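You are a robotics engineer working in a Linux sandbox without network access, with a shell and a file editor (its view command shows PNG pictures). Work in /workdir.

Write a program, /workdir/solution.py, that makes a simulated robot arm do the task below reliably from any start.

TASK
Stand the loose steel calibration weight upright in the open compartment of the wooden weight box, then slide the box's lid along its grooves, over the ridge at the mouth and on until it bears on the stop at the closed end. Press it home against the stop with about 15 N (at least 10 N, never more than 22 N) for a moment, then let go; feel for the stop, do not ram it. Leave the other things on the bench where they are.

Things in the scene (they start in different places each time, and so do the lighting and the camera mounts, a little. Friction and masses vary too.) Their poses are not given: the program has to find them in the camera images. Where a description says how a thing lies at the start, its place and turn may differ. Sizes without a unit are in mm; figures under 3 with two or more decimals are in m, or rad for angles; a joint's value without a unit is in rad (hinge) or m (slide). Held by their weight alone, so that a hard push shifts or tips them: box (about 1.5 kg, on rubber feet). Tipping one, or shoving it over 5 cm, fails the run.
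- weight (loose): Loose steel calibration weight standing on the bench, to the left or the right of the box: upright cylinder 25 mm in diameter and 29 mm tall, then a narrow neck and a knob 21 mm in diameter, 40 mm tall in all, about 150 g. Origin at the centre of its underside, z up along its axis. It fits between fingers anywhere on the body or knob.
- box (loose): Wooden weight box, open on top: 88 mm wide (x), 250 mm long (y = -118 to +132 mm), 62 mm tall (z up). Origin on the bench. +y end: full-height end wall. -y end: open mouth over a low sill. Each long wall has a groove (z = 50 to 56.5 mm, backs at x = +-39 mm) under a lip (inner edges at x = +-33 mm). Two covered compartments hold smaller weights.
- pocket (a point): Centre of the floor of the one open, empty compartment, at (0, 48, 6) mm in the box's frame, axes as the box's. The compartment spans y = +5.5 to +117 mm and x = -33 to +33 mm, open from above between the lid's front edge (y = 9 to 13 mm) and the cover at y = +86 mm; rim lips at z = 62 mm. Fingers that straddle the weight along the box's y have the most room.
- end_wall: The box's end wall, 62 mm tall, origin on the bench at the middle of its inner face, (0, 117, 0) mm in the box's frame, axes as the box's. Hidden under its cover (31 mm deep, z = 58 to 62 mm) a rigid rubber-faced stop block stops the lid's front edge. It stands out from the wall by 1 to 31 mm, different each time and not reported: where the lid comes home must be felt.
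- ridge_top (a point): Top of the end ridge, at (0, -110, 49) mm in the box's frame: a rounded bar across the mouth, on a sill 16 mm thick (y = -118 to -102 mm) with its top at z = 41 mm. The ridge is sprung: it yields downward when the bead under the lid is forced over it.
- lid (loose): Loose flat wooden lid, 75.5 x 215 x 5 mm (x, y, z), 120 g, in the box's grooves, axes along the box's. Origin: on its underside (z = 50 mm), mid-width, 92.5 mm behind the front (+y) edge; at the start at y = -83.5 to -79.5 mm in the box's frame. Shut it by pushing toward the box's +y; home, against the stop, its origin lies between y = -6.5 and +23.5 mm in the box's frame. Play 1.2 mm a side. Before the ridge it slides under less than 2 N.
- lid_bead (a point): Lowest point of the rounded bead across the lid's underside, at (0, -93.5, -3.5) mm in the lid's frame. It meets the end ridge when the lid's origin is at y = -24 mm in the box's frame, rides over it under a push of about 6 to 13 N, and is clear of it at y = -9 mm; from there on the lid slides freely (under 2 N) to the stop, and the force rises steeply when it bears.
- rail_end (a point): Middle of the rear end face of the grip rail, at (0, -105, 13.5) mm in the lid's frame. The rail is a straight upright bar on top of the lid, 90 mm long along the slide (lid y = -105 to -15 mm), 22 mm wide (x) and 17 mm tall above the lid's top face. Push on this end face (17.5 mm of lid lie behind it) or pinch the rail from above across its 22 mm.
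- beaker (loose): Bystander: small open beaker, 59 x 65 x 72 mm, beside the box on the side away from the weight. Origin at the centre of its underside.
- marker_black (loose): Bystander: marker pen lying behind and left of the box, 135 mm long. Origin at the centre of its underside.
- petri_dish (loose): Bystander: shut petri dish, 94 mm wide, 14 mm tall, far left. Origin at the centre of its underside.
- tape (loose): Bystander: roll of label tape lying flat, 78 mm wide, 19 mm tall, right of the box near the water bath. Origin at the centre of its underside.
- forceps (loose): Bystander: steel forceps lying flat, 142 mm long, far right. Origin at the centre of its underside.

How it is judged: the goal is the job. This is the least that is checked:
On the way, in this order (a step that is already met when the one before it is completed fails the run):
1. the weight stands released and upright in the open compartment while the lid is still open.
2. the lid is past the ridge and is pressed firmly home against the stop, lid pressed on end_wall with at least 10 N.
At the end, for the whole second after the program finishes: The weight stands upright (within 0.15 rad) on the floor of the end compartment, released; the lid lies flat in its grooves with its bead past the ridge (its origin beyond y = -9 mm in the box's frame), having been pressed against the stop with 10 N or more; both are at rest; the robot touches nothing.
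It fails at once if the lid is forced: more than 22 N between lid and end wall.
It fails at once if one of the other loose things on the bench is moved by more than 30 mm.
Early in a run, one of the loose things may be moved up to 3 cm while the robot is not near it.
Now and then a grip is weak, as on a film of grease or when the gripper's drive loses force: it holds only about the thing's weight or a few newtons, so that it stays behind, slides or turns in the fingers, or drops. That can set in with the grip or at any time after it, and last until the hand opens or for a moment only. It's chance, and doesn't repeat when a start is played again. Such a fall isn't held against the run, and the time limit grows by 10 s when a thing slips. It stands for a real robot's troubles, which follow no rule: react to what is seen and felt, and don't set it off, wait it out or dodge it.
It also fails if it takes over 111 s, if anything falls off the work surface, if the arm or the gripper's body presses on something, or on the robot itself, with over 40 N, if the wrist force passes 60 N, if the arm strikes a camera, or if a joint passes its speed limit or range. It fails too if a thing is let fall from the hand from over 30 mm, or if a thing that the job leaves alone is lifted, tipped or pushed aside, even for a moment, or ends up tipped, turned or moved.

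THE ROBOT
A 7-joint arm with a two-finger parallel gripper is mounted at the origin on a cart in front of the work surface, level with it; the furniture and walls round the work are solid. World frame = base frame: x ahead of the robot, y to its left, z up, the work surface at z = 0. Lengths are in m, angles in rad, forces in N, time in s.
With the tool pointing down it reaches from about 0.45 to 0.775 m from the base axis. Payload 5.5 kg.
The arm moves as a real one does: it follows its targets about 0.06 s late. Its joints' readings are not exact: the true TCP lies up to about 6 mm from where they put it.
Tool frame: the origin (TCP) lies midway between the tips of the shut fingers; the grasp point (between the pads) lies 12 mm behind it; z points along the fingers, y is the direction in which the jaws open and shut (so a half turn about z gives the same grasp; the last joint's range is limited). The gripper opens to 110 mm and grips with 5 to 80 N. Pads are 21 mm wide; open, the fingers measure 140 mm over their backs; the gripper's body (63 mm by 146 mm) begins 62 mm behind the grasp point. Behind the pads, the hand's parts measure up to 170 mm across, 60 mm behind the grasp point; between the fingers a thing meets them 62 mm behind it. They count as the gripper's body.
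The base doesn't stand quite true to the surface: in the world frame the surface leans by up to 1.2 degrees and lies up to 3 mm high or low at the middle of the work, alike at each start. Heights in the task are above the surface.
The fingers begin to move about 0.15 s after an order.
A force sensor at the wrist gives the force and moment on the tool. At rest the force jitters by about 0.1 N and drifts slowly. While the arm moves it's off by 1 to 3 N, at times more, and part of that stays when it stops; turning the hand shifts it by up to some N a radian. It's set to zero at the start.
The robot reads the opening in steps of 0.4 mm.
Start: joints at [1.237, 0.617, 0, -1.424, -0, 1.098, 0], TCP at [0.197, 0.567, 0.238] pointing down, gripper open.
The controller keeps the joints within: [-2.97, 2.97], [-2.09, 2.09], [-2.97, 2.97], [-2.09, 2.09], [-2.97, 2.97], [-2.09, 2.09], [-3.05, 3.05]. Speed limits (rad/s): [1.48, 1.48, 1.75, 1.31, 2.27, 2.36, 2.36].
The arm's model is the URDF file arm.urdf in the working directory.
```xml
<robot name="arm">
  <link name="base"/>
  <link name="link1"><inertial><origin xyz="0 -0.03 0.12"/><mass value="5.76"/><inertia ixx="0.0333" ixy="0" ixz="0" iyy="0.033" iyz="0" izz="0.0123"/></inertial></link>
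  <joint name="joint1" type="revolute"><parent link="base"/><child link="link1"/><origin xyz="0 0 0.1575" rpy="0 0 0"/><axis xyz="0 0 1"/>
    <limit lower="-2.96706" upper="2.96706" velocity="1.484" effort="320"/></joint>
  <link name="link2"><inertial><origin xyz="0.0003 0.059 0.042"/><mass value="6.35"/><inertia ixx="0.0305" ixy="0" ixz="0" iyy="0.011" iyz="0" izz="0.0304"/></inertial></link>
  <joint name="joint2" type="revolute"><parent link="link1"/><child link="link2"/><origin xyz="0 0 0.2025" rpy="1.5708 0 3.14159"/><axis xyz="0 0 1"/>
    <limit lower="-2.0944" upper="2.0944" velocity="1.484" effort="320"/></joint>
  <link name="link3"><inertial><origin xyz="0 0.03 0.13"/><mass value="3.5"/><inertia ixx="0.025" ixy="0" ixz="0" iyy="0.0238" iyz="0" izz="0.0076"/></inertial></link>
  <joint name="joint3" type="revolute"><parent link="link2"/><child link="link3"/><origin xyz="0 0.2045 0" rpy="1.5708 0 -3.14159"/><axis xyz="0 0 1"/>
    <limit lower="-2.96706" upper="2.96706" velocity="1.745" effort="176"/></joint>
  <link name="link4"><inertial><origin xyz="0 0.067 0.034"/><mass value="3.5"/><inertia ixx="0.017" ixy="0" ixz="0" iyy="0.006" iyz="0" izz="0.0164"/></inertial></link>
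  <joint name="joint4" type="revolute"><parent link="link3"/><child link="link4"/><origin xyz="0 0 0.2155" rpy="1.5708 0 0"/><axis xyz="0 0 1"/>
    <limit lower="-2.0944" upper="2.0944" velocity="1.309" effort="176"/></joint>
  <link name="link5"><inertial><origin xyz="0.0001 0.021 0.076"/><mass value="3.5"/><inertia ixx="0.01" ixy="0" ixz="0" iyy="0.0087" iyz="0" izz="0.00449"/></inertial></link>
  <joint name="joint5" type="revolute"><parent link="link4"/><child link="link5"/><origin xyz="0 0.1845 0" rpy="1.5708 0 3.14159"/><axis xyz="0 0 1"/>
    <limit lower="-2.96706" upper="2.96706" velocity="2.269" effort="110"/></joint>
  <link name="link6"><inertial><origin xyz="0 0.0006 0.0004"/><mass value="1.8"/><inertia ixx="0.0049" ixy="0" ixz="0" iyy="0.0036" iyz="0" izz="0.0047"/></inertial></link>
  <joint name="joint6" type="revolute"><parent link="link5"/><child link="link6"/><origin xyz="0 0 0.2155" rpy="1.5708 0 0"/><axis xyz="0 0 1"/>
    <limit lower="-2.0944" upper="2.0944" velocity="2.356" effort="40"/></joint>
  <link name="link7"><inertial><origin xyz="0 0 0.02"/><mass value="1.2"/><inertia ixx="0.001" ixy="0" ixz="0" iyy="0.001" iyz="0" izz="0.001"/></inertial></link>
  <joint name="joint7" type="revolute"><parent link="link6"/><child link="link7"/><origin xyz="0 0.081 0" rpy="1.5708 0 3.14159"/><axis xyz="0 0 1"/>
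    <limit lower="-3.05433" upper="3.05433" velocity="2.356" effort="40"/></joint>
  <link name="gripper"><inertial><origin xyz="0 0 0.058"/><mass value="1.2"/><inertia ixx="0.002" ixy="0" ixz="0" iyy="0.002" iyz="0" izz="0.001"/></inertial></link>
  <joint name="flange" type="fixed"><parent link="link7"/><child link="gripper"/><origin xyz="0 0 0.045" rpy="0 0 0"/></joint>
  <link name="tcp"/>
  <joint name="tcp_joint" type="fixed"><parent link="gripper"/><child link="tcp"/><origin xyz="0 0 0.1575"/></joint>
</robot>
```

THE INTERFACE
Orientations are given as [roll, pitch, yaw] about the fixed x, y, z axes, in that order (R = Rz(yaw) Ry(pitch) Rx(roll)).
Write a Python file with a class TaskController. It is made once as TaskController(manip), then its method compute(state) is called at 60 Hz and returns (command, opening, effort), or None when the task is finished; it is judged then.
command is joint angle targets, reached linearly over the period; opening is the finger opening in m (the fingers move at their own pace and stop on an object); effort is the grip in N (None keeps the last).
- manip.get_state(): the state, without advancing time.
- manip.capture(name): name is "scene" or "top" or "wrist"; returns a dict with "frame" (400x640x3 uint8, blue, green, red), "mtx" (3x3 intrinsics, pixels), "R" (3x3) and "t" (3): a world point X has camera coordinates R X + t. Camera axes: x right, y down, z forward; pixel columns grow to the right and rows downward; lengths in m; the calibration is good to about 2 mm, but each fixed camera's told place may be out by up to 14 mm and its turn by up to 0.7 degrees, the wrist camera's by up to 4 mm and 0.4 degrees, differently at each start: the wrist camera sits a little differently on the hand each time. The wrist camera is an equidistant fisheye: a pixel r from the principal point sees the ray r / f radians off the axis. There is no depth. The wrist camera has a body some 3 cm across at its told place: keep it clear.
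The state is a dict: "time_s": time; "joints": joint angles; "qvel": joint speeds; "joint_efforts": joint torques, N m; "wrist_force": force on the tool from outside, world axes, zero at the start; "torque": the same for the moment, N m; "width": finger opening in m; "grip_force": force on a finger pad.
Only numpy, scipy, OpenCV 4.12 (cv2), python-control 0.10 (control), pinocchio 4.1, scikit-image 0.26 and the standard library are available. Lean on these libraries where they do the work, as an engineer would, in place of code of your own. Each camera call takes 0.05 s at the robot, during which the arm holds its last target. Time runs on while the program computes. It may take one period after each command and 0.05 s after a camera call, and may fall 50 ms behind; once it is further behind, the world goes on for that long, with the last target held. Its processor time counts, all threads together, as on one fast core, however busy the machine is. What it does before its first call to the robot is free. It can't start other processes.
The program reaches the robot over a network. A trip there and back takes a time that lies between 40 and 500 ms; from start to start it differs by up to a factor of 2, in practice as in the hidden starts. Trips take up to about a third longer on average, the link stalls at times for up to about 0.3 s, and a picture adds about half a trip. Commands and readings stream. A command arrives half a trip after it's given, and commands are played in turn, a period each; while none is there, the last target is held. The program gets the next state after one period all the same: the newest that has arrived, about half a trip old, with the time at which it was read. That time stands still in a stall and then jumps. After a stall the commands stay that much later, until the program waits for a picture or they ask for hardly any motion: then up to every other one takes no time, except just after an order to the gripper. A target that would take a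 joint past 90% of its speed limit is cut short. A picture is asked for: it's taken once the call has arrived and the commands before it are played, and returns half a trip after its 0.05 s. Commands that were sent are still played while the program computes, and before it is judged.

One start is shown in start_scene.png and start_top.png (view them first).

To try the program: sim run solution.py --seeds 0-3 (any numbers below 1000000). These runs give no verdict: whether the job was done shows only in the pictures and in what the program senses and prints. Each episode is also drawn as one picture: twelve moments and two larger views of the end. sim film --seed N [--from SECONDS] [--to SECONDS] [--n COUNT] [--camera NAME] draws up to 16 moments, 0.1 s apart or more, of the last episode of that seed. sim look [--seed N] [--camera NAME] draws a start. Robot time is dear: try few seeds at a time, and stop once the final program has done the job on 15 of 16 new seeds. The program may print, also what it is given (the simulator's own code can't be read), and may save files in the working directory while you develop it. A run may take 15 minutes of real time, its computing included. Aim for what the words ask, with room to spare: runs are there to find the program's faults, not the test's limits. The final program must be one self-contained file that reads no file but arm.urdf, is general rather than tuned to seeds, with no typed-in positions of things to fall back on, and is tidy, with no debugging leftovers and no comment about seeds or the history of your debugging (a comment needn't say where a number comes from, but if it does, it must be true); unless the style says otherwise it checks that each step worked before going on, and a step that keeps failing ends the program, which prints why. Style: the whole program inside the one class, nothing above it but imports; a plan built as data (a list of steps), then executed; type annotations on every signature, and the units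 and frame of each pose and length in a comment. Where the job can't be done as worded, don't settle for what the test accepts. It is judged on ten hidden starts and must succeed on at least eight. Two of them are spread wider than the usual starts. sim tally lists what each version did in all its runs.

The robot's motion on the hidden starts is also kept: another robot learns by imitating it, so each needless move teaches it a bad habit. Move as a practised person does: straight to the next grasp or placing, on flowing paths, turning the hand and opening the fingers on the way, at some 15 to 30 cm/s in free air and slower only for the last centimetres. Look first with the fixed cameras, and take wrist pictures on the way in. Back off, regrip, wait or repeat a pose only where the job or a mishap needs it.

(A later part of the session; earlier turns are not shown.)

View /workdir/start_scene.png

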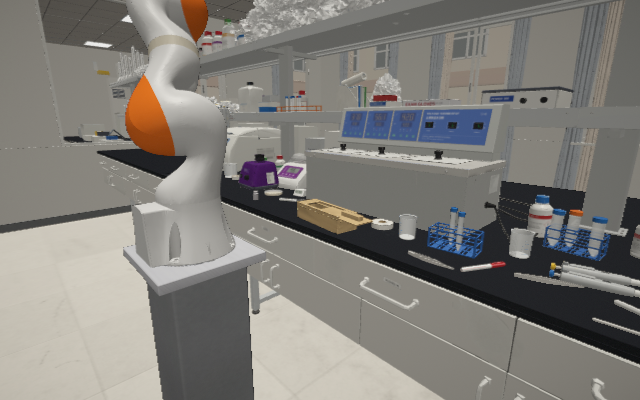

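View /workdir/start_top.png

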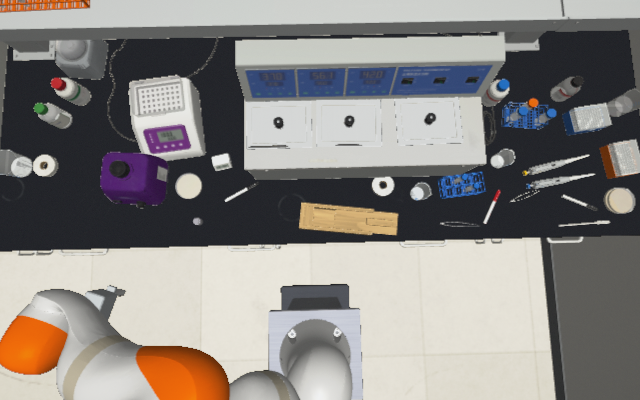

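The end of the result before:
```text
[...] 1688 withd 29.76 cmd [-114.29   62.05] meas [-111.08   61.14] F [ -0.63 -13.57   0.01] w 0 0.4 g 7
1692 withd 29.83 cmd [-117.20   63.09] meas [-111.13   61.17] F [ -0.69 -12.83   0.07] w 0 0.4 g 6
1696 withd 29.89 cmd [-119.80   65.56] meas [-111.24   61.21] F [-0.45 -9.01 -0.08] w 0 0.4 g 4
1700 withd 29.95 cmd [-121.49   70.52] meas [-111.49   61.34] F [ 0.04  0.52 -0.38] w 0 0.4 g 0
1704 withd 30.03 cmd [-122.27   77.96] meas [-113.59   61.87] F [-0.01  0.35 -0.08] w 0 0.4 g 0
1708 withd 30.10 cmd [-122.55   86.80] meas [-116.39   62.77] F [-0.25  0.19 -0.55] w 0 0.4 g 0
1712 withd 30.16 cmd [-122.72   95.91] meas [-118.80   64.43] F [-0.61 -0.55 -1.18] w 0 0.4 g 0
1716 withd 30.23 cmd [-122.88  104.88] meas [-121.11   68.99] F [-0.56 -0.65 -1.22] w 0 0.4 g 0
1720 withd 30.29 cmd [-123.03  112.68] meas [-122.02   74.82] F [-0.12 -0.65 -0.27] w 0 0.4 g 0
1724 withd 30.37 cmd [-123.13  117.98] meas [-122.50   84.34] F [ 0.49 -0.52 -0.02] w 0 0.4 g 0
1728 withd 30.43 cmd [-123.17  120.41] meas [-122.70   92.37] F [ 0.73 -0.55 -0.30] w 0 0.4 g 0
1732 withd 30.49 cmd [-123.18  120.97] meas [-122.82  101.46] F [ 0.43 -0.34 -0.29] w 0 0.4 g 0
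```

```bash
cd /workdir; cat > pv.py <<'E'
import pickle,sys,cv2,numpy as np
ims=[]
for f in sys.argv[1:]:
    P,L=pickle.load(open(f'd/r{int(f):03d}.pkl','rb'))
    for p in P[1:]: ims.append(cv2.putText(p['frame'][60:350].copy(),f"{f} {p['step']} {p['st']['time_s']:.1f} {p['pose'][3:].round(2)}",(5,15),0,.5,(0,0,255),1))
while len(ims)%3: ims.append(ims[0]*0)
cv2.imwrite('m.png',np.vstack([np.hstack(ims[i:i+3]) for i in range(0,len(ims),3)]))
E
python pv.py 0; python -c "
import pickle,numpy as np
np.set_printoptions(precision=2,suppress=True)
P,L=pickle.load(open('d/r000.pkl','rb'))
for l in L[:480:15]:print(l['st']['time_s'],l['pose'],l['q'],l['st']['width'])"
```

View /workdir/m.png

```text
0.0 [0.2  0.57 0.24 4.38 0.  ] [ 1.24  0.62  0.   -1.42 -0.    1.1  -0.  ] 0.110528
0.625 [ 0.2   0.56  0.24  4.31 -0.  ] [ 1.23  0.62 -0.   -1.43 -0.    1.09  0.06] 0.110528
0.8833 [ 0.22  0.55  0.23  4.02 -0.  ] [ 1.19  0.62 -0.   -1.45 -0.    1.07  0.31] 0.083424
1.1333 [ 0.25  0.54  0.22  3.72 -0.  ] [ 1.14  0.62 -0.   -1.47 -0.    1.05  0.56] 0.079904
1.3833 [ 0.27  0.52  0.21  3.42 -0.  ] [ 1.1   0.62 -0.   -1.49 -0.    1.03  0.82] 0.079904
1.625 [ 0.29  0.51  0.2   3.12 -0.  ] [ 1.05  0.63 -0.   -1.5  -0.    1.01  1.08] 0.079904
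1.8833 [ 0.31  0.5   0.19  2.82 -0.  ] [ 1.01  0.64 -0.   -1.51 -0.    0.99  1.33] 0.079904
2.1333 [ 0.34  0.48  0.18  2.52 -0.  ] [ 0.96  0.66 -0.   -1.51 -0.    0.97  1.59] 0.079904
2.375 [ 0.36  0.47  0.18  2.22 -0.  ] [ 0.92  0.67 -0.   -1.51  0.    0.96  1.84] 0.079904
2.625 [ 0.38  0.45  0.17  1.92 -0.  ] [ 0.88  0.69 -0.   -1.5   0.    0.95  2.1 ] 0.079904
2.875 [ 0.4   0.44  0.16  1.62 -0.  ] [ 0.83  0.71 -0.   -1.49  0.    0.94  2.35] 0.079904
3.125 [ 0.42  0.43  0.15  1.32 -0.  ] [ 0.8   0.73 -0.01 -1.48  0.01  0.93  2.6 ] 0.079904
3.3833 [ 0.45  0.41  0.14  1.02 -0.  ] [ 0.81  0.76 -0.09 -1.46  0.08  0.93  2.81] 0.079904
3.6333 [ 0.47  0.4   0.13  0.72 -0.  ] [ 0.92  0.81 -0.33 -1.43  0.3   0.95  2.93] 0.079904
3.8833 [ 0.49  0.39  0.13  0.47 -0.  ] [ 1.03  0.89 -0.59 -1.41  0.54  1.    3.  ] 0.079904
4.5917 [ 0.49  0.39  0.12  0.44 -0.  ] [ 1.04  0.9  -0.61 -1.4   0.56  1.01  3.01] 0.079904
4.8417 [ 0.5   0.38  0.12  0.58 -0.  ] [ 0.92  0.87 -0.43 -1.39  0.4   0.96  2.95] 0.079904
5.0833 [ 0.52  0.37  0.1   0.88 -0.  ] [ 0.69  0.87 -0.11 -1.37  0.1   0.91  2.82] 0.040128
5.325 [ 0.53  0.36  0.09  1.17 -0.  ] [ 0.6   0.91 -0.01 -1.34  0.01  0.9   2.56] 0.038016
5.5917 [ 0.54  0.36  0.06  1.31 -0.  ] [ 0.58  0.96 -0.   -1.32  0.    0.87  2.41] 0.038016
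5.8417 [ 0.54  0.36  0.03  1.31 -0.  ] [ 0.58  1.01 -0.   -1.31  0.    0.82  2.41] 0.038016
6.0917 [ 0.54  0.36  0.01  1.31 -0.  ] [ 0.58  1.05 -0.   -1.31  0.    0.79  2.41] 0.038016
6.3417 [ 0.54  0.36  0.    1.31 -0.  ] [ 0.58  1.05 -0.   -1.3   0.    0.78  2.41] 0.038016
6.5833 [ 0.54  0.36  0.    1.31 -0.  ] [ 0.58  1.05 -0.   -1.3   0.    0.78  2.41] 0.038016
6.8417 [ 0.54  0.36  0.    1.31 -0.  ] [ 0.58  1.05 -0.   -1.3   0.    0.78  2.41] 0.024288
7.0833 [ 0.54  0.36  0.02  1.31 -0.  ] [ 0.58  1.03 -0.   -1.31  0.    0.81  2.41] 0.024288
7.3333 [ 0.54  0.36  0.06  1.31 -0.  ] [ 0.58  0.95 -0.   -1.32  0.    0.87  2.41] 0.024288
7.5917 [ 0.54  0.35  0.1   1.3  -0.  ] [ 0.58  0.88 -0.   -1.33  0.    0.93  2.42] 0.024288
7.8417 [ 0.52  0.3   0.11  1.09 -0.  ] [ 0.52  0.79 -0.01 -1.49  0.01  0.86  2.57] 0.024288
8.0917 [ 0.5   0.23  0.11  0.83 -0.  ] [ 0.46  0.71 -0.03 -1.65  0.03  0.78  2.72] 0.024288
8.3417 [ 0.48  0.17  0.11  0.57 -0.  ] [ 0.42  0.64 -0.11 -1.79  0.1   0.72  2.82] 0.024288
8.5833 [ 0.46  0.1   0.11  0.33 -0.  ] [ 0.4   0.59 -0.23 -1.9   0.2   0.67  2.86] 0.024288
```

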